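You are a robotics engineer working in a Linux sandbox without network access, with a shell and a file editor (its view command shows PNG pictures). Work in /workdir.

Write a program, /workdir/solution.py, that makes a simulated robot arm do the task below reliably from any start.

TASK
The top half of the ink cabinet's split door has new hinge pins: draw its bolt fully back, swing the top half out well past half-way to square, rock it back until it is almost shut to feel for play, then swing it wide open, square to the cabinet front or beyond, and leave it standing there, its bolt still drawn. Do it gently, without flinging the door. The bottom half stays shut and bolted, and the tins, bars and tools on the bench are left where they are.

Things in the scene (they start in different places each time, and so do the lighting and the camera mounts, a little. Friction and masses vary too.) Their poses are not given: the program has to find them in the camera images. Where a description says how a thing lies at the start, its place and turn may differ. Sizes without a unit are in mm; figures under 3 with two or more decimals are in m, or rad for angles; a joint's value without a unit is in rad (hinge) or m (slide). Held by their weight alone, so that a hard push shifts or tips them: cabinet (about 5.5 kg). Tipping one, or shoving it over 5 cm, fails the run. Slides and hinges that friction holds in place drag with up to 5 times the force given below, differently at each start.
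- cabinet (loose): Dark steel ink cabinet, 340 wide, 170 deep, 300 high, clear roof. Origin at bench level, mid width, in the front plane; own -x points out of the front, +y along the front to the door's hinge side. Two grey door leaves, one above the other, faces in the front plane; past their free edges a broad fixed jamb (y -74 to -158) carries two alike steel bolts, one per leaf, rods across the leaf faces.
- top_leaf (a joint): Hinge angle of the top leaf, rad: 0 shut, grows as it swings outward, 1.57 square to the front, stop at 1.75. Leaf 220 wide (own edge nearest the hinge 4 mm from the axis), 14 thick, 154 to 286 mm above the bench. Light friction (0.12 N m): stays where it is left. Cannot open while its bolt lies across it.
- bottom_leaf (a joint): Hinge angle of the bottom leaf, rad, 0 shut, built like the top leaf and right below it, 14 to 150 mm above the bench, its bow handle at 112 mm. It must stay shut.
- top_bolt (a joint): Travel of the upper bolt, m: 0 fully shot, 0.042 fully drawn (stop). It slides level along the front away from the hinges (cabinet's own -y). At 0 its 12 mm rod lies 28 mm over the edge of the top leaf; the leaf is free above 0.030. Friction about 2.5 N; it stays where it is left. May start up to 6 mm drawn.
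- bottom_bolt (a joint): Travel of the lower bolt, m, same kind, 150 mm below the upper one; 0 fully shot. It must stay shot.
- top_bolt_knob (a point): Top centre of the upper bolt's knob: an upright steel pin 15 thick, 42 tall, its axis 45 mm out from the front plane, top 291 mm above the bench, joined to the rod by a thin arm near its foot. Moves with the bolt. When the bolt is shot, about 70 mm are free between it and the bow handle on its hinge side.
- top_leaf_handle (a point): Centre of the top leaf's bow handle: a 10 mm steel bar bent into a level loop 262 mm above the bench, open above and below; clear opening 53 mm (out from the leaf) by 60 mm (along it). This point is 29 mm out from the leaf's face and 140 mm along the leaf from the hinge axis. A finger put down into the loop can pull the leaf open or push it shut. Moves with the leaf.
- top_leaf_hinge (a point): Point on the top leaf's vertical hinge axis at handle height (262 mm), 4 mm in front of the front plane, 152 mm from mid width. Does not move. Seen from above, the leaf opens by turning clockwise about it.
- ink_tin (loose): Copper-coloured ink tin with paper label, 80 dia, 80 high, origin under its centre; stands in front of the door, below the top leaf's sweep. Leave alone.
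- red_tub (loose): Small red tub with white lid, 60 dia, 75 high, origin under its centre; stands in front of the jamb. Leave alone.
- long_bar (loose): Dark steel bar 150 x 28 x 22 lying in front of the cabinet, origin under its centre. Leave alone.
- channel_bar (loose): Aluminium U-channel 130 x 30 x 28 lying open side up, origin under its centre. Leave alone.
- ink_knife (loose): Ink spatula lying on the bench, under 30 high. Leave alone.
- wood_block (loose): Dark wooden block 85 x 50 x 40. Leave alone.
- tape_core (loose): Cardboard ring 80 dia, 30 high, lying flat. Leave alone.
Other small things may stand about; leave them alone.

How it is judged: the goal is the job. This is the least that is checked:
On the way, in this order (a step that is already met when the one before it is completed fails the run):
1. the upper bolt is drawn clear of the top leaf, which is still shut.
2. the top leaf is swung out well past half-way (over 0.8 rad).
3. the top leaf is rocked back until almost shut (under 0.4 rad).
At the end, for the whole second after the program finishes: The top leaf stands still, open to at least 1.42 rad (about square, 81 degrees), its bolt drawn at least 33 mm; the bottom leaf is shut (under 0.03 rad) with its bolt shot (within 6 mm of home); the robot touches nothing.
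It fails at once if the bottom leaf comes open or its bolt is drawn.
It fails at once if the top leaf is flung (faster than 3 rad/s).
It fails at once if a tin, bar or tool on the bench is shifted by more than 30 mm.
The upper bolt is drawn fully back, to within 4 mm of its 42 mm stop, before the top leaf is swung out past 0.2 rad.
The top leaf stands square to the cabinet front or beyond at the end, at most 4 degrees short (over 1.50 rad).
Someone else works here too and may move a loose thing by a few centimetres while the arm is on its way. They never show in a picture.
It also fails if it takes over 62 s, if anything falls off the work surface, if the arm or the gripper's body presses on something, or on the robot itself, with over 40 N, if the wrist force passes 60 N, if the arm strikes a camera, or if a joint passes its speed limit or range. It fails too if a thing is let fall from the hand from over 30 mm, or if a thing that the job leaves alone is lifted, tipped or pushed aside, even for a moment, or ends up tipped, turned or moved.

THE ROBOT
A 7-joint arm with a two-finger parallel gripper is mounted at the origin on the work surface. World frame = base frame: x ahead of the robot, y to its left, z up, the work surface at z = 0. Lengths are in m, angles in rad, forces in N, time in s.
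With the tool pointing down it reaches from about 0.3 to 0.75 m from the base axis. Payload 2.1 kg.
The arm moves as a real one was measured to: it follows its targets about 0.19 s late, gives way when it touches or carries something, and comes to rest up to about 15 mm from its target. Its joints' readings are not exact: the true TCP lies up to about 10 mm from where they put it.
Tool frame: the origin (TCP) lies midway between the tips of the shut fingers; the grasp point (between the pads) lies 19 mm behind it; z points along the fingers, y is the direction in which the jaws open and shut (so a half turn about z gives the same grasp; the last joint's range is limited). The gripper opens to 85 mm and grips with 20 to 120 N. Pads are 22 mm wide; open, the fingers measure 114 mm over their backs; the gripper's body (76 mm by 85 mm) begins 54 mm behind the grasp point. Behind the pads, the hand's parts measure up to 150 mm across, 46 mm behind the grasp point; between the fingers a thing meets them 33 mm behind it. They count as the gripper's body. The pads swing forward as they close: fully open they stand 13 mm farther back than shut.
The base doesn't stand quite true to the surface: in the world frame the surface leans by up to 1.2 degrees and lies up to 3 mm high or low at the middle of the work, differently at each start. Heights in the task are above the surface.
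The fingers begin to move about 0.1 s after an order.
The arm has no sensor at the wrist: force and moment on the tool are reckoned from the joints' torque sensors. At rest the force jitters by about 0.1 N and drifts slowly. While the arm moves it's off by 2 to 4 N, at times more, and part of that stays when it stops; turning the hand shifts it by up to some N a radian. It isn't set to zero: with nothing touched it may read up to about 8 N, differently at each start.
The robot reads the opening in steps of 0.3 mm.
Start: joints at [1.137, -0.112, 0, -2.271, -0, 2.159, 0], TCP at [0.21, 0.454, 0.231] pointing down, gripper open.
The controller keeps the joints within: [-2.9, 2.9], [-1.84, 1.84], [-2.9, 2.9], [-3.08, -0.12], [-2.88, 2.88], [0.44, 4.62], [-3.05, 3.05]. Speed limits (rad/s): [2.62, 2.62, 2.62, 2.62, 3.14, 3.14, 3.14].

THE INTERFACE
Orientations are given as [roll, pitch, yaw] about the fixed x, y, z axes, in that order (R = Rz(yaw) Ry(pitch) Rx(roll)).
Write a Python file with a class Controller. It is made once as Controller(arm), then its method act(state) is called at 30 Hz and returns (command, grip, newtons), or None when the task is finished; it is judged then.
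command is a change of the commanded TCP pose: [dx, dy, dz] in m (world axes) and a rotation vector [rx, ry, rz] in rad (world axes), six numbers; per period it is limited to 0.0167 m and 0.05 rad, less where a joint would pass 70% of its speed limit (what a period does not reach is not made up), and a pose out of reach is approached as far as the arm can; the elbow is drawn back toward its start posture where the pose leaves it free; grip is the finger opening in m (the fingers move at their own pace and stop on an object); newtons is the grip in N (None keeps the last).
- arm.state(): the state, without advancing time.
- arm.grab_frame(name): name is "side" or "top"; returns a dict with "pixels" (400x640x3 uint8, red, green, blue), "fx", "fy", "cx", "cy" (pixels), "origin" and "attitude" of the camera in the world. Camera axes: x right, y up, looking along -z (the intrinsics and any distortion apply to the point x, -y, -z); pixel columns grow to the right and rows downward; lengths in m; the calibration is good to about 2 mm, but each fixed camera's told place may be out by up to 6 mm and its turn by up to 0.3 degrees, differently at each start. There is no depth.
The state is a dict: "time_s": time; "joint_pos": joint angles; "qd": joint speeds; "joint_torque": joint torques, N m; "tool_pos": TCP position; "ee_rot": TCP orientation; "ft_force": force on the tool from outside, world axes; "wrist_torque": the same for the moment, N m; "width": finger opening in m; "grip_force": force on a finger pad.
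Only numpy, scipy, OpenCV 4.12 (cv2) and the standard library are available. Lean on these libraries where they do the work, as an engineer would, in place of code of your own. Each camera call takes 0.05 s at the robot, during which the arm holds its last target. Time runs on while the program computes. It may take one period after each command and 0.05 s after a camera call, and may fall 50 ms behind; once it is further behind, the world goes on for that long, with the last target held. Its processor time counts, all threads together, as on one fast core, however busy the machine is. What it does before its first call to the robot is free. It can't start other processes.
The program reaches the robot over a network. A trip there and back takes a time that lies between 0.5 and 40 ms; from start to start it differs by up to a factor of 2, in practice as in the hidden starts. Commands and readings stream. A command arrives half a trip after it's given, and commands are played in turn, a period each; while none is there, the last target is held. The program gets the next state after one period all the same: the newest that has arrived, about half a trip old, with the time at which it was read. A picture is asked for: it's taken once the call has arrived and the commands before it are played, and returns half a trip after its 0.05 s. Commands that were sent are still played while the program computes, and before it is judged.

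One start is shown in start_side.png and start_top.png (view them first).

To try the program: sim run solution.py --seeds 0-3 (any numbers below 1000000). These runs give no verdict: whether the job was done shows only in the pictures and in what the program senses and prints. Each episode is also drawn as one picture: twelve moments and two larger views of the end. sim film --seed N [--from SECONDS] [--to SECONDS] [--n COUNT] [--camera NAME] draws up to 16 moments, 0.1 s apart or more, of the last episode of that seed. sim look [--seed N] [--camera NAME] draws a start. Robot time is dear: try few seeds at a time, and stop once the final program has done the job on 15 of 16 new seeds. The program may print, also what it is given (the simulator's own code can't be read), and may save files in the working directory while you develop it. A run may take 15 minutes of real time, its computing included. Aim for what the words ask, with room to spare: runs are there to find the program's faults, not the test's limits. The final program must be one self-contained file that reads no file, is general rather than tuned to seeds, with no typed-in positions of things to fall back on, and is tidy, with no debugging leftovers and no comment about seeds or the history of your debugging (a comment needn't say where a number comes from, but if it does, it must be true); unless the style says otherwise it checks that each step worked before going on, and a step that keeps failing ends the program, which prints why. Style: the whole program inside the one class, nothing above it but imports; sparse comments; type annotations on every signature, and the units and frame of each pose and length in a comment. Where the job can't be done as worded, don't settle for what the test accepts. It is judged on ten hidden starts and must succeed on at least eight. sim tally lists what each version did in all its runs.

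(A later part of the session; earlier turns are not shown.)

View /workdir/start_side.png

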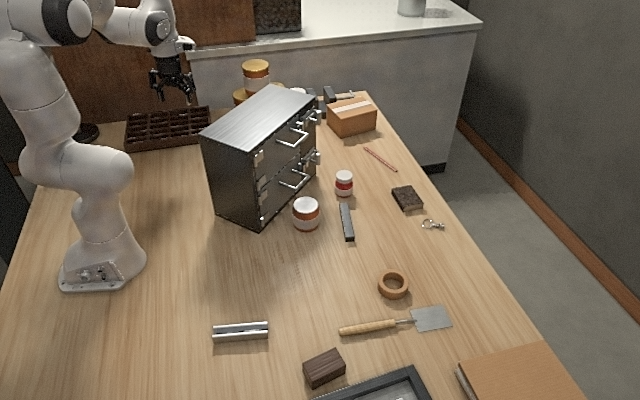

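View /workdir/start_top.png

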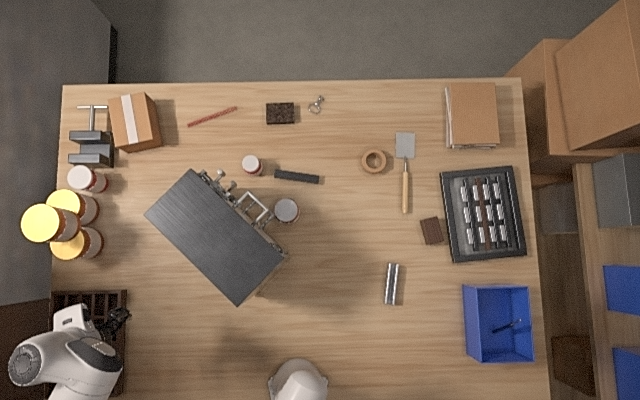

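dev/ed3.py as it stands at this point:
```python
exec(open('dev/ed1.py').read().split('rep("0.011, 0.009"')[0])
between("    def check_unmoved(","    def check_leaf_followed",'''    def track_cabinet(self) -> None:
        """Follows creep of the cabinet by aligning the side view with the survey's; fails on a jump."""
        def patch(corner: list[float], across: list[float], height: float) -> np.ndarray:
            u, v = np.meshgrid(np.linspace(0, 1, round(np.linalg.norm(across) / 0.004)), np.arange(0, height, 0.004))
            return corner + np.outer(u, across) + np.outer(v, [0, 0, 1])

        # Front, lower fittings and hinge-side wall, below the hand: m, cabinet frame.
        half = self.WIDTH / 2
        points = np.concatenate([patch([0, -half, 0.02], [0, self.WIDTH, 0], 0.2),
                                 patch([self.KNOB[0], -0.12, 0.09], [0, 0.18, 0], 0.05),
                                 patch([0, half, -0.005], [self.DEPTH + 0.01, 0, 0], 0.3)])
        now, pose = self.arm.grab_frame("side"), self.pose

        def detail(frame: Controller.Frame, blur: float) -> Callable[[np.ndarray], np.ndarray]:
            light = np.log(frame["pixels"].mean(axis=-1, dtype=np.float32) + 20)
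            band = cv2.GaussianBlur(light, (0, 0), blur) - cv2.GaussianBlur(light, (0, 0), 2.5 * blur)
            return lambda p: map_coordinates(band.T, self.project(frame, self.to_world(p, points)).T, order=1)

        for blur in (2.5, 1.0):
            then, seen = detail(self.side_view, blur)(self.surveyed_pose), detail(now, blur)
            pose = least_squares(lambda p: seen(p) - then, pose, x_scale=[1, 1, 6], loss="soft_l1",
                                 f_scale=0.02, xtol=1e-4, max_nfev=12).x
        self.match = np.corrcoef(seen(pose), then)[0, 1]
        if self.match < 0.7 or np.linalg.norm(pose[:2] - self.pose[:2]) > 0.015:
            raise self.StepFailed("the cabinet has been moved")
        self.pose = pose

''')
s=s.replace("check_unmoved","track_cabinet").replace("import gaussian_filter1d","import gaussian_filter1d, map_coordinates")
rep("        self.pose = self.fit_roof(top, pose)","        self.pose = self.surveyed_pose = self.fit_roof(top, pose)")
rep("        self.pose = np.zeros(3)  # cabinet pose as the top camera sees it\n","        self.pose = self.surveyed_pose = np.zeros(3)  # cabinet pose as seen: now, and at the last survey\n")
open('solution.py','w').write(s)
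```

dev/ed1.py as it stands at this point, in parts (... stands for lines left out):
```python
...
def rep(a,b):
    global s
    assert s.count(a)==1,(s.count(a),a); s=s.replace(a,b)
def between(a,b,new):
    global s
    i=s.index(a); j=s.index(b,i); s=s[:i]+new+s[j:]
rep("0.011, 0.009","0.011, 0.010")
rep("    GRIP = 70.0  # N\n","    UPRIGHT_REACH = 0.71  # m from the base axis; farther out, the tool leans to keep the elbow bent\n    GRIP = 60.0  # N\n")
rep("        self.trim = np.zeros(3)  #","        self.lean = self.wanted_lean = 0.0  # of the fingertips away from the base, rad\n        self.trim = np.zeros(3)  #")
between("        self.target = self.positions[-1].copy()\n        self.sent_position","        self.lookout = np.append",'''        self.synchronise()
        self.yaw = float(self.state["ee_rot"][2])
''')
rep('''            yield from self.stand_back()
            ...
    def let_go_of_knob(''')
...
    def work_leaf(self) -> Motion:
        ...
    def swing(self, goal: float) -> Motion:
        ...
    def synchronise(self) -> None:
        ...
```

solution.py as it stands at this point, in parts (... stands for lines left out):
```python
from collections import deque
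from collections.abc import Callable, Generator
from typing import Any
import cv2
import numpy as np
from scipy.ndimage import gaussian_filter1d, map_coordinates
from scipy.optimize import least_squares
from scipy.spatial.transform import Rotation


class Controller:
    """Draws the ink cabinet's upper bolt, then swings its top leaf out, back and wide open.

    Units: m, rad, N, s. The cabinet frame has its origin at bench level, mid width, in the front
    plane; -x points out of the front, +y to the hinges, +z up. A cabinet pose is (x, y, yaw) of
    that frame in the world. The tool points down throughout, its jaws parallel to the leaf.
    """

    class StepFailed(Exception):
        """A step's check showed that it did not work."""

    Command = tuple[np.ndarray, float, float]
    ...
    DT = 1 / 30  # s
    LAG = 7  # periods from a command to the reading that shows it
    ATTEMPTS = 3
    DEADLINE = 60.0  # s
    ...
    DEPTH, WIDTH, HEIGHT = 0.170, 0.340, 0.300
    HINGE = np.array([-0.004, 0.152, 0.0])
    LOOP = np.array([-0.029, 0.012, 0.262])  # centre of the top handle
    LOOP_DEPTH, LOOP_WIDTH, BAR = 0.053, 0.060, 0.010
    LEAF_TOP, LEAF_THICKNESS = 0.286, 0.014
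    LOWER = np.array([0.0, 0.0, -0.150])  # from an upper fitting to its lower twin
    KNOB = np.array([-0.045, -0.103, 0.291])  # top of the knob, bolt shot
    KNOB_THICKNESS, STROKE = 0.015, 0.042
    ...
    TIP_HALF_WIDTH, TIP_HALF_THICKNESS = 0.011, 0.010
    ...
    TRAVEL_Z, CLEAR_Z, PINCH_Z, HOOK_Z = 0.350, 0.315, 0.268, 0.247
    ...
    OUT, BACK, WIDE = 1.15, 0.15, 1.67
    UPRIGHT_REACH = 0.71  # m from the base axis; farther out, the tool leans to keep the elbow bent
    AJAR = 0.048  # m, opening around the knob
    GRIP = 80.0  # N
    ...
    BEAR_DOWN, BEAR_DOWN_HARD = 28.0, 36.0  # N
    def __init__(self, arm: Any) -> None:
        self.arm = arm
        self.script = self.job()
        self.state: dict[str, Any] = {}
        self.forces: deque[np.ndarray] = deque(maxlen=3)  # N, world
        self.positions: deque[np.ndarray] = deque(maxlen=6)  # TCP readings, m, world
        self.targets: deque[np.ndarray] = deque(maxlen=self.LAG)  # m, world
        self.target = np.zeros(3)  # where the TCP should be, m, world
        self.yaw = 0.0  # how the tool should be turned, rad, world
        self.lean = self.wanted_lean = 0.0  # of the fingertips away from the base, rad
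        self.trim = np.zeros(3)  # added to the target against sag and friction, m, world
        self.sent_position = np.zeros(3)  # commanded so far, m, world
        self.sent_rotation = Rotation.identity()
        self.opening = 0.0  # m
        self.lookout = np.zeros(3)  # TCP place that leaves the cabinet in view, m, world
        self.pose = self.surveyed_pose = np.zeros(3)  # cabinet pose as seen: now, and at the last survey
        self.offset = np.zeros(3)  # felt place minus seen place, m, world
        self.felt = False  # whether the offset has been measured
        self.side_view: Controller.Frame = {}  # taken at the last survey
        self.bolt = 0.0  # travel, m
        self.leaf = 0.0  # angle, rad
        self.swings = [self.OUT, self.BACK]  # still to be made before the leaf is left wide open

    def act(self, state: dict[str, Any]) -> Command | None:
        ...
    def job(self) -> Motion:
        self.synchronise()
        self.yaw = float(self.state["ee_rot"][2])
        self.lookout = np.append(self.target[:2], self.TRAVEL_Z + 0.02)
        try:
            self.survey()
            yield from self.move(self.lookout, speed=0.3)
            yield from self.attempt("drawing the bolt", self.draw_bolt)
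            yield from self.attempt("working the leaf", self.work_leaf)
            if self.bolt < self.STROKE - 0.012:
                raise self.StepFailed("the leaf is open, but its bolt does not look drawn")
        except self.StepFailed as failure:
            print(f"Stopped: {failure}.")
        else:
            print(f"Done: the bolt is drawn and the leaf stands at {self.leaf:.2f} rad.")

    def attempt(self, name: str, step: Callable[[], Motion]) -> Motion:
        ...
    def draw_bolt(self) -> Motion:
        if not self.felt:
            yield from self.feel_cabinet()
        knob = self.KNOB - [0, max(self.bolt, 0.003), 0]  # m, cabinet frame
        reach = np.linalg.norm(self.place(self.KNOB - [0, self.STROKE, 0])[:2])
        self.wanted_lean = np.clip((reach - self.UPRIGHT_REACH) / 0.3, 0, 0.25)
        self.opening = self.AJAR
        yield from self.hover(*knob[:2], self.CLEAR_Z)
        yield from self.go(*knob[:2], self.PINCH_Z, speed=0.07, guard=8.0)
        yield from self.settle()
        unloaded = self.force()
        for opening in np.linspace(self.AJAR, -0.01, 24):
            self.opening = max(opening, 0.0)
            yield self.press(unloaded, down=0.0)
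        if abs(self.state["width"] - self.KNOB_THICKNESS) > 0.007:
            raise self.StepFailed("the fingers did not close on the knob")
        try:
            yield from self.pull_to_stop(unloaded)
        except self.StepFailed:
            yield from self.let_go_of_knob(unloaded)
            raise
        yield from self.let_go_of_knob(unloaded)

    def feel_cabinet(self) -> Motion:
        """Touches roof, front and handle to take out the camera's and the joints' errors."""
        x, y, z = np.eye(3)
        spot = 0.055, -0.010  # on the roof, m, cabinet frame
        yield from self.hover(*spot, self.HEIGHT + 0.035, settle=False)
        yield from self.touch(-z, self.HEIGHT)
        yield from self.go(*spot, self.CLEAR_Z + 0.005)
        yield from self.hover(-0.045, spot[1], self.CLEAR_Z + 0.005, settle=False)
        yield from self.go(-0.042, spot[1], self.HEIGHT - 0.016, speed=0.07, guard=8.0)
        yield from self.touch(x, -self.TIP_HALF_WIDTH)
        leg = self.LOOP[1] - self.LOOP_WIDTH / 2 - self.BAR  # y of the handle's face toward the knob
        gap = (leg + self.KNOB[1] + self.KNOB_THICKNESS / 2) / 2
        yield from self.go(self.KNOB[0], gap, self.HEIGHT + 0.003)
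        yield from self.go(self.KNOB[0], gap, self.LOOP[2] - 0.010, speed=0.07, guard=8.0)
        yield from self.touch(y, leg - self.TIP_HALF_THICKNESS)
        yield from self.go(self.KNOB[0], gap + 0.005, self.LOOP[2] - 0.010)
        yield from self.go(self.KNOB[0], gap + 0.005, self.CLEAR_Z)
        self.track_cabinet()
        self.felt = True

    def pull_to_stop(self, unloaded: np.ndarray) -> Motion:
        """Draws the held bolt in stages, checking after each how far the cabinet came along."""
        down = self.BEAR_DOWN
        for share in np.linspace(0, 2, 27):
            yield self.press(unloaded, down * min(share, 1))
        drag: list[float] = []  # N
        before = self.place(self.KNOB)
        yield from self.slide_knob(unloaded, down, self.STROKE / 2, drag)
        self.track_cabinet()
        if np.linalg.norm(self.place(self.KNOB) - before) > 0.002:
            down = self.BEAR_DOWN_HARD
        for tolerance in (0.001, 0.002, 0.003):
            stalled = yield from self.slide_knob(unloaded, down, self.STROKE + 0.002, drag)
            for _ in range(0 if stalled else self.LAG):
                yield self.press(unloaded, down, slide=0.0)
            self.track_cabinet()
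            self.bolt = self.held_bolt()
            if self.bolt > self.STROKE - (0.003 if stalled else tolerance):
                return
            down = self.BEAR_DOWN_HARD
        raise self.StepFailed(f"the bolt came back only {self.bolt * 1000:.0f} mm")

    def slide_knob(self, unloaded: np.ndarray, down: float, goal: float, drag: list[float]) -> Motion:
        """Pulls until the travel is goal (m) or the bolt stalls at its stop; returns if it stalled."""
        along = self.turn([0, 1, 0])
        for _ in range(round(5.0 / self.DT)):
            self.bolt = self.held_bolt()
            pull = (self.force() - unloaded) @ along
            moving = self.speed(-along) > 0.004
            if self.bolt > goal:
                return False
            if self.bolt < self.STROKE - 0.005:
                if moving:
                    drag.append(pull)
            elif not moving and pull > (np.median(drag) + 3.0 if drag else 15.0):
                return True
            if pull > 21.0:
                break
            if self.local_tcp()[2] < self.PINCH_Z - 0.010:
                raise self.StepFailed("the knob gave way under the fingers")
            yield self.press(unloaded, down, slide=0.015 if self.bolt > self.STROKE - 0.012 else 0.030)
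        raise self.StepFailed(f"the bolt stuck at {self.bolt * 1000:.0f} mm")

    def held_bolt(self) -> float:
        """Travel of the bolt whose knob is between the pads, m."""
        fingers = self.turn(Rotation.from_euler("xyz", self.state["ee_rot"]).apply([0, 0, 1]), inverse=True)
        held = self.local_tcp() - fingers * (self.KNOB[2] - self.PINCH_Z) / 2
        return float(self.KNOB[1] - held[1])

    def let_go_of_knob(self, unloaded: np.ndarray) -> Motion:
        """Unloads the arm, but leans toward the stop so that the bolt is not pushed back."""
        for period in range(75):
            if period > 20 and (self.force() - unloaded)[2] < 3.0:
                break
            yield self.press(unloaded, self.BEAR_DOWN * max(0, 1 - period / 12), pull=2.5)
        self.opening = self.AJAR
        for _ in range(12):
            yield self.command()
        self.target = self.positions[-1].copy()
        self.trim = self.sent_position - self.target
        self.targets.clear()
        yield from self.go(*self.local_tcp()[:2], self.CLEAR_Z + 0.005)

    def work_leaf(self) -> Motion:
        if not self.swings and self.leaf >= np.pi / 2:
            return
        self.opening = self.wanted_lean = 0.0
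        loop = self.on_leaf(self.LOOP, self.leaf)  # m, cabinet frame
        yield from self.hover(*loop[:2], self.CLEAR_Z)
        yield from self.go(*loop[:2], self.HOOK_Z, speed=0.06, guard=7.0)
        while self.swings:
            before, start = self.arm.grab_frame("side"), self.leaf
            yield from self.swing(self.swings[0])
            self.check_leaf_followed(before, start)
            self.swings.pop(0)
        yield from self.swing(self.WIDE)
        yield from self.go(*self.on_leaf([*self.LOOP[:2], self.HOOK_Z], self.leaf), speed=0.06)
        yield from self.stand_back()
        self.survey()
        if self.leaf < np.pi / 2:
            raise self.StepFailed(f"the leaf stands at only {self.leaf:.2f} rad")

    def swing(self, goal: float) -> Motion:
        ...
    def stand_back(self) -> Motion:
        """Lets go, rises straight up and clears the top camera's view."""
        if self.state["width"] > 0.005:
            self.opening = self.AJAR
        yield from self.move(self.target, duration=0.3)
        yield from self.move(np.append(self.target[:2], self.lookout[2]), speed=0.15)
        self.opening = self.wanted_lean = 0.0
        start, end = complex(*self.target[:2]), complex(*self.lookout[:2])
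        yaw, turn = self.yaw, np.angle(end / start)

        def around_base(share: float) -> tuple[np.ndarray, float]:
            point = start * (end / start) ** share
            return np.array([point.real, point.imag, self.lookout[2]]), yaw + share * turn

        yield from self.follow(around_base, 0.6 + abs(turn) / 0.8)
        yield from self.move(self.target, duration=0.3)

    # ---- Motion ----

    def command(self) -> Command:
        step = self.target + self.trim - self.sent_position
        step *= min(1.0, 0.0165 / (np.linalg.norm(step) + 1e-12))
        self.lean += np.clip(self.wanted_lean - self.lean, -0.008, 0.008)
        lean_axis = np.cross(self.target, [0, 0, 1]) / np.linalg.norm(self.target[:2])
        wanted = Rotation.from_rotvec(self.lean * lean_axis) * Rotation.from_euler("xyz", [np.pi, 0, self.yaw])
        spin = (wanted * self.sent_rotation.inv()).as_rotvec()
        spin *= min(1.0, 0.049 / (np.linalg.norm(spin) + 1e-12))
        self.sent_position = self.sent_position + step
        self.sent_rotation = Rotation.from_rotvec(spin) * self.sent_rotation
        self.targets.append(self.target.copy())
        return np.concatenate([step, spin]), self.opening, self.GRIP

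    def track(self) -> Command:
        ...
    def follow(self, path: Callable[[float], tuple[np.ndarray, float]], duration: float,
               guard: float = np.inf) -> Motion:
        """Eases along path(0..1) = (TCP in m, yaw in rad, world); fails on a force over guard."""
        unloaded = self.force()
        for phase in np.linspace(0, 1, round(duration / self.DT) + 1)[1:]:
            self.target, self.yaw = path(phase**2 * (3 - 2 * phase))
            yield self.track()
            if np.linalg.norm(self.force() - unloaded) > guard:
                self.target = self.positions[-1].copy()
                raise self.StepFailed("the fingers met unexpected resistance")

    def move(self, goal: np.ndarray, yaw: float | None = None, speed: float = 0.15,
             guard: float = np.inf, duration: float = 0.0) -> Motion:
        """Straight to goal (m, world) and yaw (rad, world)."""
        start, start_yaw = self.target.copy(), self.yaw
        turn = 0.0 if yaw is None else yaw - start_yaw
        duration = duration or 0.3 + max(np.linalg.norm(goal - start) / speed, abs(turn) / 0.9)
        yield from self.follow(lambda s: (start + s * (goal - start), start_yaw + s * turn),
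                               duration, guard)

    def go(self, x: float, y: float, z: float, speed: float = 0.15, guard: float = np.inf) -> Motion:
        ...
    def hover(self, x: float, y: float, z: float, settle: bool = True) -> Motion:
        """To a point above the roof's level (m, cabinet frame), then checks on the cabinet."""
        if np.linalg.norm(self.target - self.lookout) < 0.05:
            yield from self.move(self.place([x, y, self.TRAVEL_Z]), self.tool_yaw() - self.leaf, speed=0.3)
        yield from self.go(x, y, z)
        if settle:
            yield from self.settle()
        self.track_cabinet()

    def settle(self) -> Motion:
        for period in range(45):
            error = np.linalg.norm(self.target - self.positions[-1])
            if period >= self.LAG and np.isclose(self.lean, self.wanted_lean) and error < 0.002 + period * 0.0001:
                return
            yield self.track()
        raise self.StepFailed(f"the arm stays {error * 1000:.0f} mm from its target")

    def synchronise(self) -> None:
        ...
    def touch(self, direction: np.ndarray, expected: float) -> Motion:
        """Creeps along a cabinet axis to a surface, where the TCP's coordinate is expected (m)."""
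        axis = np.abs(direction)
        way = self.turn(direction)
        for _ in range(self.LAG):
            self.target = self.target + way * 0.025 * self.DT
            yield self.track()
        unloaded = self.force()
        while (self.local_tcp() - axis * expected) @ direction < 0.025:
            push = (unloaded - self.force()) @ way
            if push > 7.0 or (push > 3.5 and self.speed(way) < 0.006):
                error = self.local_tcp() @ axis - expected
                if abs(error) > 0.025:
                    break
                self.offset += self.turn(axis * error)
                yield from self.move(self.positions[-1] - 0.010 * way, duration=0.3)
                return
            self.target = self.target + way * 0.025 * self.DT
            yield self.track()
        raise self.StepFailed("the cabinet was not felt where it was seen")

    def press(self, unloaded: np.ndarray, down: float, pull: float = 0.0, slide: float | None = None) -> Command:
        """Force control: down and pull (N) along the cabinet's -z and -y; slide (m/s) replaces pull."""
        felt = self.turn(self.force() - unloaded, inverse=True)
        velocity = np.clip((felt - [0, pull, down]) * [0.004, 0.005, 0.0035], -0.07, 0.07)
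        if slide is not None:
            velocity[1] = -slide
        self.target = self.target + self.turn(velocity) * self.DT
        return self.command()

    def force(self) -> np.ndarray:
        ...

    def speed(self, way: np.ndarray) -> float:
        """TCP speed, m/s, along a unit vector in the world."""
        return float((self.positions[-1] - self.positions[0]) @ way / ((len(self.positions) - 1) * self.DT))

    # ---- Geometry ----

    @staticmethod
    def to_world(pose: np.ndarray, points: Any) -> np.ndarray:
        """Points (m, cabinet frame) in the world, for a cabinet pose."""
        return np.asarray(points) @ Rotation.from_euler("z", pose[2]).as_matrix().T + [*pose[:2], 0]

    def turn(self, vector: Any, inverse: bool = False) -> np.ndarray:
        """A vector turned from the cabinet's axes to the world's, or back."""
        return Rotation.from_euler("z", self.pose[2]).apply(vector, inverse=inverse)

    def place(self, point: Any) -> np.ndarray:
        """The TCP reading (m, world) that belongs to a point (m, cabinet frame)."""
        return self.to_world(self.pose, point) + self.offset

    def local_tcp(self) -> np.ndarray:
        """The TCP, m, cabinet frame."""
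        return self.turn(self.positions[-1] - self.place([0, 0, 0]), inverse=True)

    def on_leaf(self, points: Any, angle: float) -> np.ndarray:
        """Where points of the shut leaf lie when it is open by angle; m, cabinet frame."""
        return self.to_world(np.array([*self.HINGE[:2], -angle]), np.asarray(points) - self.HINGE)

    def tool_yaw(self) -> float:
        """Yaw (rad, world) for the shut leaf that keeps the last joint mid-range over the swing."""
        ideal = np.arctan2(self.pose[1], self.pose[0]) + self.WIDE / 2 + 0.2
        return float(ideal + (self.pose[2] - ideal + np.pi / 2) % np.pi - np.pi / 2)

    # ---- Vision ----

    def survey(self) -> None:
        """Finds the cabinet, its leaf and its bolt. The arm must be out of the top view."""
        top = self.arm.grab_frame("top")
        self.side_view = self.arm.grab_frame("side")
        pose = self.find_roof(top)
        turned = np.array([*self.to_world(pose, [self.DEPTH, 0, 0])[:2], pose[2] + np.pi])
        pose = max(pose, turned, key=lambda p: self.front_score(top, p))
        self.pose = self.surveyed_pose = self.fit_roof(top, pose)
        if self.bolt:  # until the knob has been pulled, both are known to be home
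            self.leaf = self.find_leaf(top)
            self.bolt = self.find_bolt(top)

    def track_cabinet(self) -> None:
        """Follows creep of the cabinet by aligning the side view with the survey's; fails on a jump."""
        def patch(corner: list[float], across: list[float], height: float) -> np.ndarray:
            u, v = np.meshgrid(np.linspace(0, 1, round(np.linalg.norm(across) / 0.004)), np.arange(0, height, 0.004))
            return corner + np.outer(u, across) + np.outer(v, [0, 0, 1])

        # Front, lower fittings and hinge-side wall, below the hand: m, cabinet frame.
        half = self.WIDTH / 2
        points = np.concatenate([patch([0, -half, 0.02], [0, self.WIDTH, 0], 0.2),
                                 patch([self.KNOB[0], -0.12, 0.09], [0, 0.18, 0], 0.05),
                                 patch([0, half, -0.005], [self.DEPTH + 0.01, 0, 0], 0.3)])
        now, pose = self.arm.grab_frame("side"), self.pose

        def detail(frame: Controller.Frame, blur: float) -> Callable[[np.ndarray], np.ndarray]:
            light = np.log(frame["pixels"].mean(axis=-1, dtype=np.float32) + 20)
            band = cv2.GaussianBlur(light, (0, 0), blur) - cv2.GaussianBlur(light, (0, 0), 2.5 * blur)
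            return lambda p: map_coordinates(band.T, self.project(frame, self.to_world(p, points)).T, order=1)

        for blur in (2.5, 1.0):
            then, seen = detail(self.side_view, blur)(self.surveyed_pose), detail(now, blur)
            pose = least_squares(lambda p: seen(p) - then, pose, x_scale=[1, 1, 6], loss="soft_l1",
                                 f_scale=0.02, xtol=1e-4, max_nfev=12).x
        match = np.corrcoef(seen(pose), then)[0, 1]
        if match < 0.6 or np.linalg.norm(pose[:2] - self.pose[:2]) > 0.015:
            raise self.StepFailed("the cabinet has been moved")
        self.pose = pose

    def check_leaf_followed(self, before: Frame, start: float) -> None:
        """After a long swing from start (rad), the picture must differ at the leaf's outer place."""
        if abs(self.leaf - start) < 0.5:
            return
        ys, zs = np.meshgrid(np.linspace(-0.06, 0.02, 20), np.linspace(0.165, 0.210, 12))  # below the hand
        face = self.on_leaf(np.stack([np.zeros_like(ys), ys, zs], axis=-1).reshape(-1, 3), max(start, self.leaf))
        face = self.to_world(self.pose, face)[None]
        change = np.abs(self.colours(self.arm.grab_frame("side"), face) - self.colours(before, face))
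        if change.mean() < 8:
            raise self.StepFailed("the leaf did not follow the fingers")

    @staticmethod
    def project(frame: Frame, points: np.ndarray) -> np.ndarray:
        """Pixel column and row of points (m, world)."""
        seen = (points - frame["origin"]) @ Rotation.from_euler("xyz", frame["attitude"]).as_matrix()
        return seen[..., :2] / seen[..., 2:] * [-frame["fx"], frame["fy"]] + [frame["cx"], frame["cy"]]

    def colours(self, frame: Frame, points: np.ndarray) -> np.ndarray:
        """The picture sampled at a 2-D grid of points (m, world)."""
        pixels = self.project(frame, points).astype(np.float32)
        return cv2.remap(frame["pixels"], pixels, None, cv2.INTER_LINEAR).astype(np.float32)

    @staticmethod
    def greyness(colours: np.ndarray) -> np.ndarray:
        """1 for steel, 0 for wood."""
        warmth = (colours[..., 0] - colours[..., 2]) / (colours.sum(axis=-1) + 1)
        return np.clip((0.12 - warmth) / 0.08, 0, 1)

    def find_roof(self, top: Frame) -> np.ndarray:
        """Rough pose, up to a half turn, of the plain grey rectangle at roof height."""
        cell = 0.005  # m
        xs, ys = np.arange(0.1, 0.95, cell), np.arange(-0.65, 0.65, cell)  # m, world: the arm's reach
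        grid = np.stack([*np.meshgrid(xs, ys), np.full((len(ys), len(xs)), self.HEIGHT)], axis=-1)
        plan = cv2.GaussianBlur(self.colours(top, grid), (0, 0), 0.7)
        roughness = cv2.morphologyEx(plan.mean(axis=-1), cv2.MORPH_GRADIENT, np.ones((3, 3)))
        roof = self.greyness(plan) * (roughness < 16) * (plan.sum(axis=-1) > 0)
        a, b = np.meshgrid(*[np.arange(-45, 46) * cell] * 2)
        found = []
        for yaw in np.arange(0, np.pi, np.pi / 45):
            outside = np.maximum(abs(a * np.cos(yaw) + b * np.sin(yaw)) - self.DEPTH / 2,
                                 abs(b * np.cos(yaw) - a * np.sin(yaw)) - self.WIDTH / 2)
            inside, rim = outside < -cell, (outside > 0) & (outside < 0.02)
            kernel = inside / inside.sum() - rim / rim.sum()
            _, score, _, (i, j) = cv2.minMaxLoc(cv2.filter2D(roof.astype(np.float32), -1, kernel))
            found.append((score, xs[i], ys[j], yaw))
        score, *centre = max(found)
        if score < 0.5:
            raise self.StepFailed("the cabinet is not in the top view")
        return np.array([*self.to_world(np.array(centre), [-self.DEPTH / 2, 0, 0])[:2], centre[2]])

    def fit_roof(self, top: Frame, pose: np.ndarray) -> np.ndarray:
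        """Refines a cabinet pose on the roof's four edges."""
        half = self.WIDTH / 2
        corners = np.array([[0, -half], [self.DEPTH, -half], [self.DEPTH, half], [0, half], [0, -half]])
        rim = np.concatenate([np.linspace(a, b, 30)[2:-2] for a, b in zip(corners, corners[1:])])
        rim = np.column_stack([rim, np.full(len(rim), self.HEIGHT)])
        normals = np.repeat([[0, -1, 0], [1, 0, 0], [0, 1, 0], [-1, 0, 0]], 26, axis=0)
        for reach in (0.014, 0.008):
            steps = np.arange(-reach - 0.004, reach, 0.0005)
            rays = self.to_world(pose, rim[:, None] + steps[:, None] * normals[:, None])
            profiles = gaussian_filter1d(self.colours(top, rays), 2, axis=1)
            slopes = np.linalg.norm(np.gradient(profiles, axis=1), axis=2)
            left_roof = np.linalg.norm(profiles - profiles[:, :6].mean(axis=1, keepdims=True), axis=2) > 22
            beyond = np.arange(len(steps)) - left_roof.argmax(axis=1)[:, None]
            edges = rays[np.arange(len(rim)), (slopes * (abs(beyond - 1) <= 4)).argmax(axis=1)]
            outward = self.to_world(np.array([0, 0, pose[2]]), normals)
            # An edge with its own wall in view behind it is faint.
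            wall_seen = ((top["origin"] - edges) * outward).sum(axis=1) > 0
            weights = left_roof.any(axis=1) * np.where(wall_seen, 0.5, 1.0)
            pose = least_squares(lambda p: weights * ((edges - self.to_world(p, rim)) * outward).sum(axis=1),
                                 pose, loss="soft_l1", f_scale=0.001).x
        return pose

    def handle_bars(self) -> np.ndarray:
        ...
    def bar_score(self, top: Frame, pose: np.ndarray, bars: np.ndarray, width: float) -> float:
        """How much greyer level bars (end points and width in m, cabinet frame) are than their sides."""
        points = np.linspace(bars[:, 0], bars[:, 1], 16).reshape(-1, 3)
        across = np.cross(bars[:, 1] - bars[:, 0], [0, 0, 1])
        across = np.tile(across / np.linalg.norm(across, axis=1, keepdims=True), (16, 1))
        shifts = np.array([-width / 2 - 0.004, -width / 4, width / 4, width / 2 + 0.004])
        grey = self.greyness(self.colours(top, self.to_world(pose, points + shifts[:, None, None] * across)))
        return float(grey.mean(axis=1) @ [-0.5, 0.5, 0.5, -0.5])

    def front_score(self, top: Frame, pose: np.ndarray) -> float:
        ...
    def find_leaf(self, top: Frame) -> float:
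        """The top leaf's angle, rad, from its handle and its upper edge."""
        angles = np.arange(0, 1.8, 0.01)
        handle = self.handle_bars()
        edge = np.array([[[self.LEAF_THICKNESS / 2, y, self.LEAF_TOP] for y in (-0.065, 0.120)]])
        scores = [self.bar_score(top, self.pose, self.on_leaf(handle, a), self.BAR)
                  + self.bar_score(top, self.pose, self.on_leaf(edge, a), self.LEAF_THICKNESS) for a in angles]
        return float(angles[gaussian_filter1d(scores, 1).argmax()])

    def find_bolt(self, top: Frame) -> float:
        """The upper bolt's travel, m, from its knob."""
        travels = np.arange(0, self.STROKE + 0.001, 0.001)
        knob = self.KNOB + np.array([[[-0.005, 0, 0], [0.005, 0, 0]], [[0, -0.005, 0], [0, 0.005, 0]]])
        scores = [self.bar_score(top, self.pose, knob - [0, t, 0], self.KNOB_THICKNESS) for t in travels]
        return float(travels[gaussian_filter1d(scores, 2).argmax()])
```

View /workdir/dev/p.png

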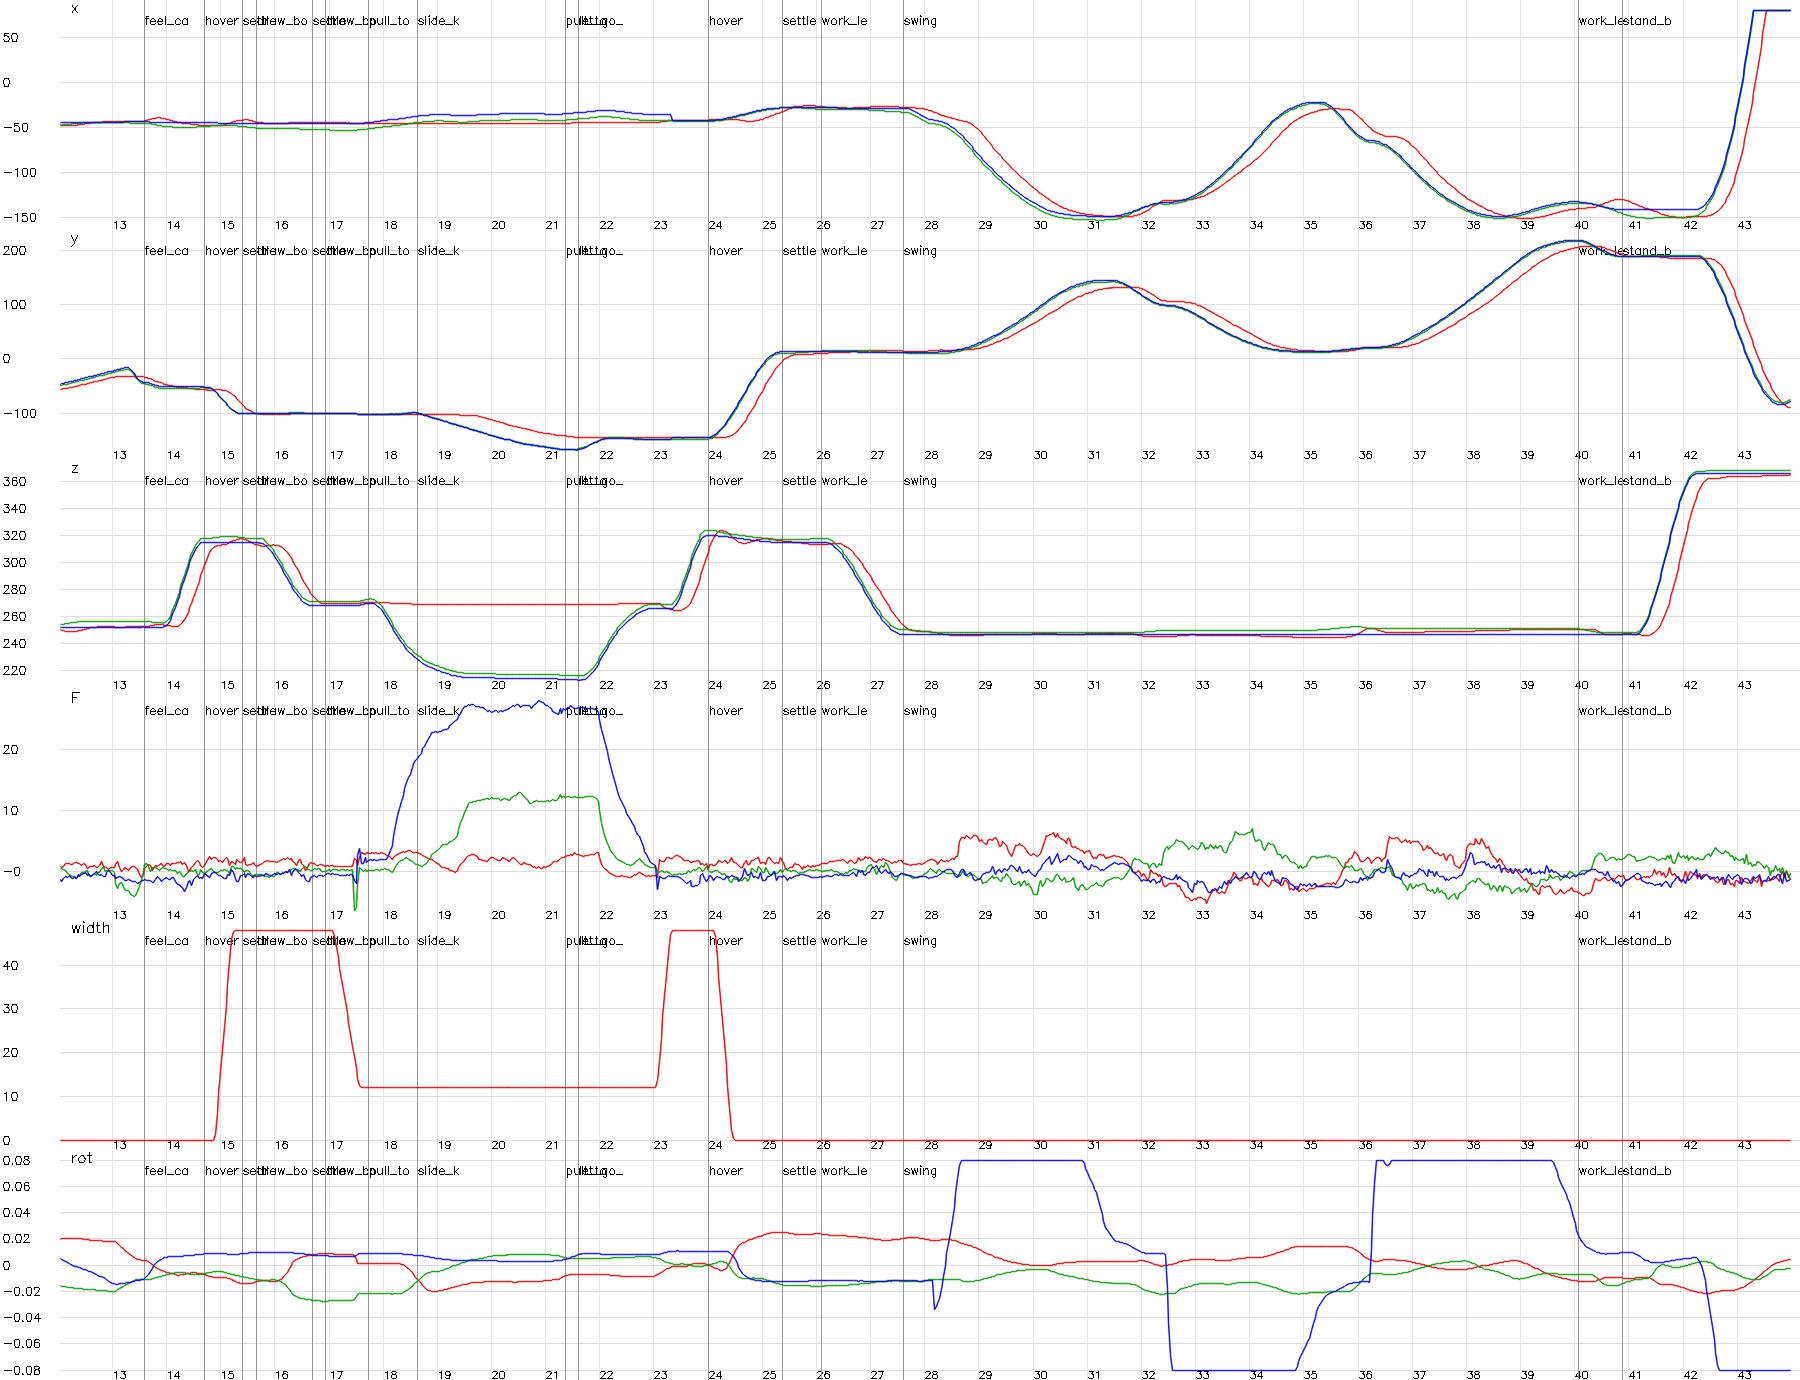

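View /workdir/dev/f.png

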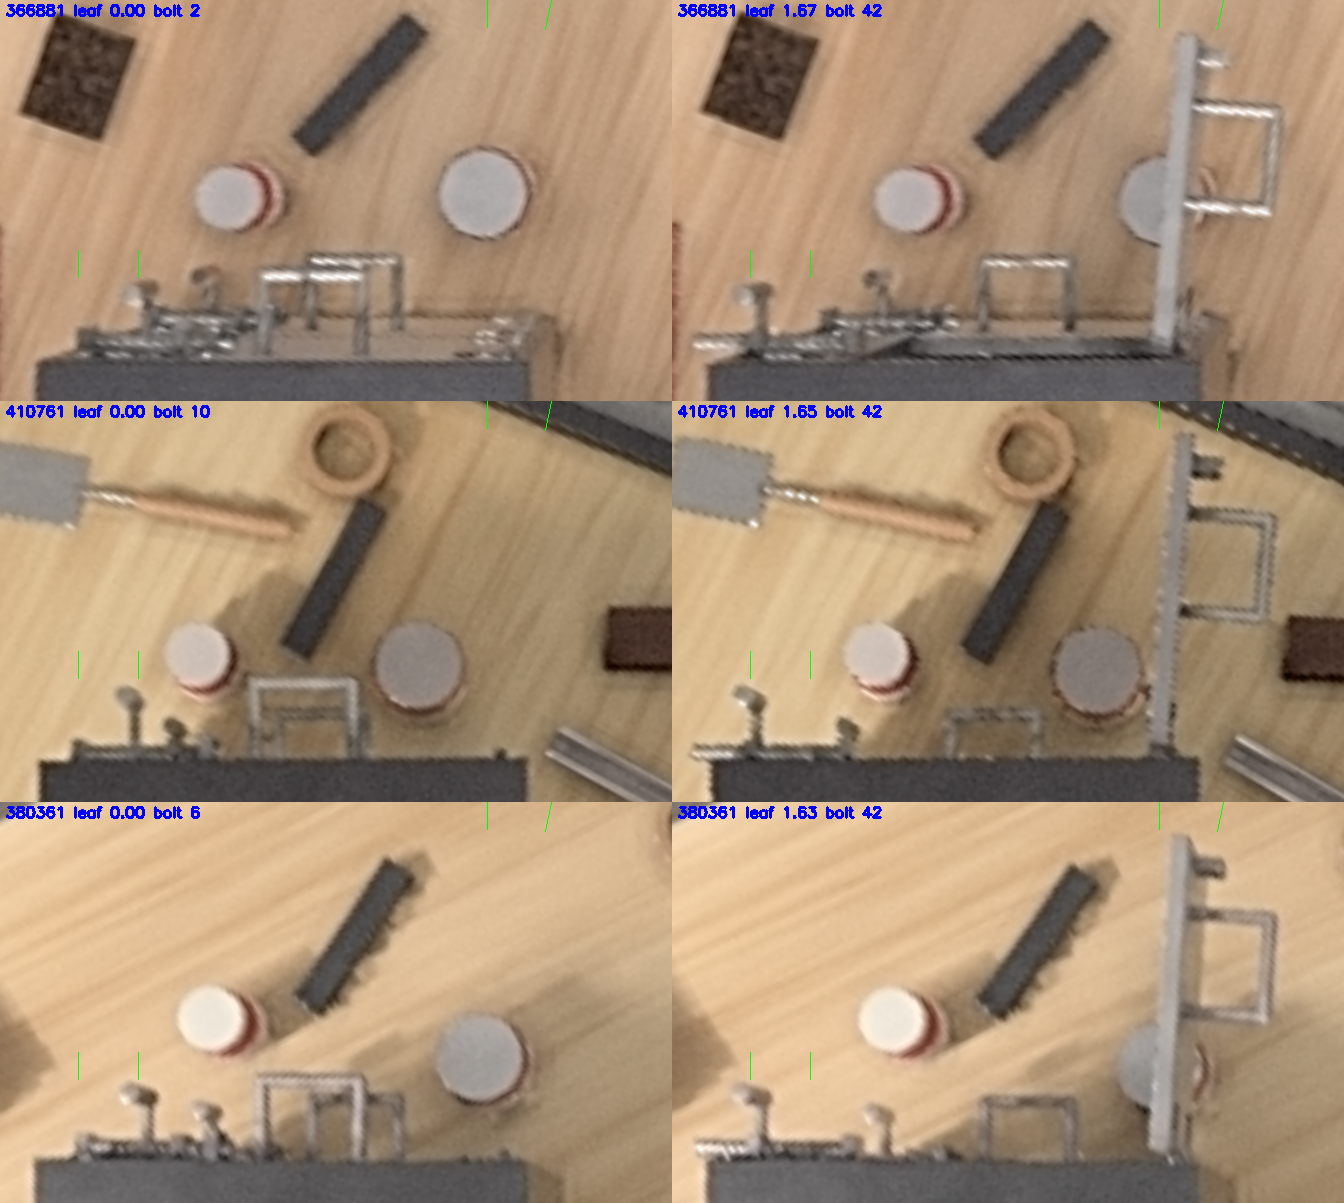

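```bash
cd /workdir; cat > dev/ed5.py <<'E'
exec(open('dev/ed1.py').read().split('rep("0.011, 0.009"')[0])
rep("The tool points down throughout, its jaws parallel to the leaf.","The tool points down, its jaws parallel to the leaf.\n    Motions are generators that yield one command per period.")
rep('''            yield from self.attempt("drawing the bolt", self.draw_bolt)
''','''            yield from self.attempt("drawing the bolt", self.draw_bolt)
            print(f"The bolt is drawn {self.bolt * 1000:.0f} mm.")
''')
rep('''f"Done: the bolt is drawn and the leaf stands at {self.leaf:.2f} rad."''','''f"Done: the leaf stands at {self.leaf:.2f} rad, its bolt still drawn."''')
rep("        self.bolt = 0.0  # travel, m\n","        self.bear_down = self.BEAR_DOWN  # N\n        self.bolt = 0.0  # travel, m\n")
between("    def pull_to_stop(","        along = self.turn([0, 1, 0])",'''    def pull_to_stop(self, unloaded: np.ndarray) -> Motion:
        """Draws the held bolt in stages, checking after each how far the cabinet came along."""
        for share in np.linspace(0, 2, 27):
            yield self.press(unloaded, self.bear_down * min(share, 1))
        drag: list[float] = []  # N
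        before = self.place(self.KNOB)  # m, world
        yield from self.slide_knob(unloaded, min(self.held_bolt() + 0.012, self.STROKE), drag)
        self.track_cabinet()
        if np.linalg.norm(self.place(self.KNOB) - before) > 0.0015:
            self.bear_down = self.BEAR_DOWN_HARD
        for shortfall in (0.001, 0.002, 0.003):  # m, allowed as error of measurement
            stalled = yield from self.slide_knob(unloaded, self.STROKE + 0.002, drag)
            for _ in range(0 if stalled else self.LAG):
                yield self.press(unloaded, self.bear_down, slide=0.0)
            self.track_cabinet()
            self.bolt = self.held_bolt()
            if self.bolt > self.STROKE - (0.002 if stalled else shortfall):
                return
            self.bear_down = self.BEAR_DOWN_HARD
            yield self.press(unloaded, self.bear_down, slide=0.06)
        raise self.StepFailed(f"the bolt came back only {self.bolt * 1000:.0f} mm")

    def slide_knob(self, unloaded: np.ndarray, goal: float, drag: list[float]) -> Motion:
        """Pulls until the travel is goal (m) or the bolt stalls at its stop; returns if it stalled."""
''')
rep("if self.bolt > self.STROKE - (0.002 if stalled else shortfall):","if self.bolt > self.STROKE - shortfall - (0.001 if stalled else 0.0):")
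rep("            yield self.press(unloaded, self.bear_down, slide=0.06)\n","")
rep("for shortfall in (0.001, 0.002, 0.003):","for shortfall in (0.001, 0.002, 0.0025):")
rep("            yield self.press(unloaded, down, slide=0.015 if self.bolt > self.STROKE - 0.012 else 0.030)\n",
"            slide = 0.015 if self.bolt > self.STROKE - 0.012 else 0.030  # m/s\n            yield self.press(unloaded, self.bear_down, slide=slide)\n")
rep("self.BEAR_DOWN * max(0, 1 - period / 12)","self.bear_down * max(0, 1 - period / 12)")
rep("        reach = np.linalg.norm(self.place(self.KNOB - [0, self.STROKE, 0])[:2])","        reach = np.linalg.norm(self.place(self.KNOB - [0, self.STROKE, 0])[:2])  # m from the base axis")
rep('''        leg = self.LOOP[1] - self.LOOP_WIDTH / 2 - self.BAR  # y of the handle's face toward the knob
''','''        # The handle's side toward the knob, and the middle of the gap between them: y in m, cabinet frame.
        leg = self.LOOP[1] - self.LOOP_WIDTH / 2 - self.BAR
''')
rep('''        fingers = self.turn(Rotation.from_euler("xyz", self.state["ee_rot"]).apply([0, 0, 1]), inverse=True)
        held = self.local_tcp() - fingers * (self.KNOB[2] - self.PINCH_Z) / 2
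''','''        tool = Rotation.from_euler("xyz", self.state["ee_rot"])
        fingers = self.turn(tool.apply([0, 0, 1]), inverse=True)
        held = self.local_tcp() - fingers * (self.KNOB[2] - self.PINCH_Z) / 2  # m, cabinet frame
''')
rep('''            self.swings.pop(0)
''','''            self.swings.pop(0)
            print(f"The leaf is swung to {self.leaf:.2f} rad.")
''')
rep("        start, end = complex(*self.target[:2]), complex(*self.lookout[:2])\n","        start, end = complex(*self.target[:2]), complex(*self.lookout[:2])  # x + iy, m, world\n")
rep('''        wanted = Rotation.from_rotvec(self.lean * lean_axis) * Rotation.from_euler("xyz", [np.pi, 0, self.yaw])
        spin = (wanted * self''','''        upright = Rotation.from_euler("xyz", [np.pi, 0, self.yaw])
        spin = (Rotation.from_rotvec(self.lean * lean_axis) * upright * self''')
rep('''    def command(self) -> Command:
''','''    def command(self) -> Command:
        """This period's step toward the target (m and rad, world), within the arm's step limits."""
''')
between("        yield from self.follow(lambda s:","    def go(",'''
        def line(share: float) -> tuple[np.ndarray, float]:
            return start + share * (goal - start), start_yaw + share * turn

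        yield from self.follow(line, duration, guard)

''')
rep('''            yield from self.move(self.place([x, y, self.TRAVEL_Z]), self.tool_yaw() - self.leaf, speed=0.3)
''','''            above = self.place([x, y, self.TRAVEL_Z])  # m, world
            yield from self.move(above, self.tool_yaw() - self.leaf, speed=0.3)
''')
between("        for period in range(45):","                return\n            yield self.track()",'''        """Waits for the TCP to reach the target, growing more lenient with time."""
        for period in range(45):
            error = np.linalg.norm(self.target - self.positions[-1])  # m
            ready = period >= self.LAG and np.isclose(self.lean, self.wanted_lean)
            if ready and error < 0.002 + period * 0.0001:
''')
rep("push > 3.5 and","push > 4.0 and")
rep("    def press(self, unloaded: np.ndarray, down: float, pull: float = 0.0, slide: float | None = None) -> Command:","    def press(self, unloaded: np.ndarray, down: float, pull: float = 0.0,\n              slide: float | None = None) -> Command:")
rep("        return float((self.positions[-1] - self.positions[0]) @ way / ((len(self.positions) - 1) * self.DT))","        elapsed = (len(self.positions) - 1) * self.DT\n        return float((self.positions[-1] - self.positions[0]) @ way / elapsed)")
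between("        ideal = np.arctan2","    # ---- Vision",'''        x, y, yaw = self.surveyed_pose
        ideal = np.arctan2(y, x) + self.WIDE / 2 + 0.2
        return float(self.pose[2] + np.pi * round((ideal - yaw) / np.pi))

''')
rep("        pose = max(pose, turned, key=lambda p: self.front_score(top, p))\n","        if self.front_score(top, turned) > self.front_score(top, pose):\n            pose = turned\n")
between("    def track_cabinet(","    def check_leaf_followed",'''    def track_cabinet(self) -> None:
        """Follows creep of the cabinet by aligning the side view with the survey's; fails on a jump."""
        # Front, lower fittings and hinge-side wall, clear of the hand: m, cabinet frame.
        half = self.WIDTH / 2
        points = np.concatenate([self.patch([0, -half, 0.02], [0, self.WIDTH, 0], 0.2),
                                 self.patch([self.KNOB[0], -0.12, 0.09], [0, 0.18, 0], 0.05),
                                 self.patch([0, half, -0.005], [self.DEPTH + 0.01, 0, 0], 0.3)])
        side, pose = self.arm.grab_frame("side"), self.pose

        def sample(frame: Controller.Frame, image: np.ndarray, at: np.ndarray) -> np.ndarray:
            return map_coordinates(image.T, self.project(frame, self.to_world(at, points)).T, order=1)

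        def mismatch(at: np.ndarray) -> np.ndarray:
            return sample(side, now, at) - then

        for blur in (2.5, 1.0):  # pixels
            then = sample(self.side_view, self.detail(self.side_view, blur), self.surveyed_pose)
            now = self.detail(side, blur)
            pose = least_squares(mismatch, pose, x_scale=[1, 1, 6], loss="soft_l1", f_scale=0.02,
                                 xtol=1e-4, max_nfev=12).x
        match = np.corrcoef(sample(side, now, pose), then)[0, 1]
        if match < 0.6 or np.linalg.norm(pose[:2] - self.pose[:2]) > 0.015:
            raise self.StepFailed("the cabinet has been moved")
        self.pose = pose

''')
between("        ys, zs = np.meshgrid(np.linspace(-0.06","        change = ",'''        corner = self.patch([0, -0.06, 0.165], [0, 0.08, 0], 0.045)  # below the hand: m, cabinet frame
        face = self.to_world(self.pose, self.on_leaf(corner, max(start, self.leaf)))[None]
''')
rep('''    @staticmethod
    def project(''','''    @staticmethod
    def patch(corner: list[float], across: list[float], height: float) -> np.ndarray:
        """Points 4 mm apart on an upright rectangle; m, in the frame of corner and across."""
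        shares = np.linspace(0, 1, round(np.linalg.norm(across) / 0.004))
        u, v = np.meshgrid(shares, np.arange(0, height, 0.004))
        return corner + np.outer(u, across) + np.outer(v, [0, 0, 1])

    @staticmethod
    def detail(frame: Frame, blur: float) -> np.ndarray:
        """The picture band-passed (blur in pixels), so that soft shadows drop out."""
        light = np.log(frame["pixels"].mean(axis=-1, dtype=np.float32) + 20)
        return cv2.GaussianBlur(light, (0, 0), blur) - cv2.GaussianBlur(light, (0, 0), 2.5 * blur)

    @staticmethod
    def project(''')
rep("        a, b = np.meshgrid(*[np.arange(-45, 46) * cell] * 2)","        a, b = np.meshgrid(*[np.arange(-45, 46) * cell] * 2)  # m from the roof's centre, world axes")
rep("        rim = np.column_stack([rim, np.full(len(rim), self.HEIGHT)])\n","        rim = np.column_stack([rim, np.full(len(rim), self.HEIGHT)])  # m, cabinet frame\n")
rep('''        for reach in (0.014, 0.008):
''','''
        def gaps(at: np.ndarray) -> np.ndarray:
            return weights * ((edges - self.to_world(at, rim)) * outward).sum(axis=1)

        for reach in (0.014, 0.008):  # m to either side of the rim
''')
rep('''            left_roof = np.linalg.norm(profiles - profiles[:, :6].mean(axis=1, keepdims=True), axis=2) > 22
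''','''            roof = profiles[:, :6].mean(axis=1, keepdims=True)
            left_roof = np.linalg.norm(profiles - roof, axis=2) > 22
''')
rep("(abs(beyond - 1) <= 4)).argmax(axis=1)]","(abs(beyond - 1) <= 4)).argmax(axis=1)]  # m, world")
between("            pose = least_squares(lambda p: weights","        return pose\n",'''            pose = least_squares(gaps, pose, loss="soft_l1", f_scale=0.001).x
''')
rep('''        grey = self.greyness(self.colours(top, self.to_world(pose, points + shifts[:, None, None] * across)))
''','''        lines = self.to_world(pose, points + shifts[:, None, None] * across)  # m, world
        grey = self.greyness(self.colours(top, lines))
''')
rep('''        edge = np.array([[[self.LEAF_THICKNESS''','''        # The ends of the upper edge: m, cabinet frame, leaf shut.
        edge = np.array([[[self.LEAF_THICKNESS''')
rep("self.LEAF_THICKNESS) for a in angles]","self.LEAF_THICKNESS)\n                  for a in angles]")
rep("        knob = self.KNOB + np.array([[[-0.005","        # A cross on the knob's top: m, cabinet frame, bolt shot.\n        knob = self.KNOB + np.array([[[-0.005")
rep("        self.pose = self.surveyed_pose = np.zeros(3)  # cabinet pose as seen: now, and at the last survey\n","        self.pose = self.surveyed_pose = np.zeros(3)  # cabinet pose seen now, and at the last survey\n")
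open('solution.py','w').write(s)
E
python3 dev/ed5.py; grep -n lambda solution.py; awk 'length>110' solution.py; cd dev; python3 t3.py 2>&1 | head -24; cd ..; sim run solution.py --seeds 100-103 | grep -v -e printed
```

```text
[ WARN:0@0.489] global loadsave.cpp:1063 imwrite_ Unsupported depth image for selected encoder is fallbacked to CV_8U.
r_366881.pkl drag 10.8 end 14.0 start 0.0 stop 44.2
Traceback (most recent call last):
  File "/workdir/dev/t3.py", line 17, in <module>
    print('      ',round(t),(c.turn(c.to_world(c.pose,c.KNOB)-c.to_world(p0,c.KNOB),True)[:2]*1e3).round(1),round((c.pose-p0)[2],3),round(c.match,2),r,round(time.process_time()-t0,2))
                                                                                                                                          ^^^^^^^
AttributeError: 'Controller' object has no attribute 'match'. Did you mean: 'patch'?
seed 100: ran (44.7 s, 0.17 s of it while the program computed)
  peaks (forces smoothed over 0.04 s; joint_speed as a share of its limit): {'wrist_N': 29.51, 'joint_speed': 0.56}
    The bolt is drawn 42 mm.
    The leaf is swung to 1.14 rad.
    The leaf is swung to 0.17 rad.
    Done: the leaf stands at 1.65 rad, its bolt still drawn.
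seed 101: ran (45.83 s, 0.19 s of it while the program computed)
  peaks (forces smoothed over 0.04 s; joint_speed as a share of its limit): {'wrist_N': 31.64, 'joint_speed': 0.23}
    The bolt is drawn 43 mm.
    The leaf is swung to 1.13 rad.
    The leaf is swung to 0.17 rad.
    Done: the leaf stands at 1.63 rad, its bolt still drawn.
seed 102: ran (45.91 s, 0.18 s of it while the program computed)
  peaks (forces smoothed over 0.04 s; joint_speed as a share of its limit): {'wrist_N': 28.92, 'joint_speed': 0.38}
    The bolt is drawn 42 mm.
    The leaf is swung to 1.13 rad.
    The leaf is swung to 0.17 rad.
    Done: the leaf stands at 1.65 rad, its bolt still drawn.
seed 103: ran (46.56 s, 0.18 s of it while the program computed)
  peaks (forces smoothed over 0.04 s; joint_speed as a share of its limit): {'wrist_N': 33.01, 'joint_speed': 0.39}
    The bolt is drawn 42 mm.
    The leaf is swung to 1.13 rad.
    The leaf is swung to 0.17 rad.
    Done: the leaf stands at 1.63 rad, its bolt still drawn.
seed 100 drawn, picture: /workdir/pics/film_33_100.png
seed 101 drawn, picture: /workdir/pics/film_33_101.png
seed 102 drawn, picture: /workdir/pics/film_33_102.png
seed 103 drawn, picture: /workdir/pics/film_33_103.png
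4 run
```

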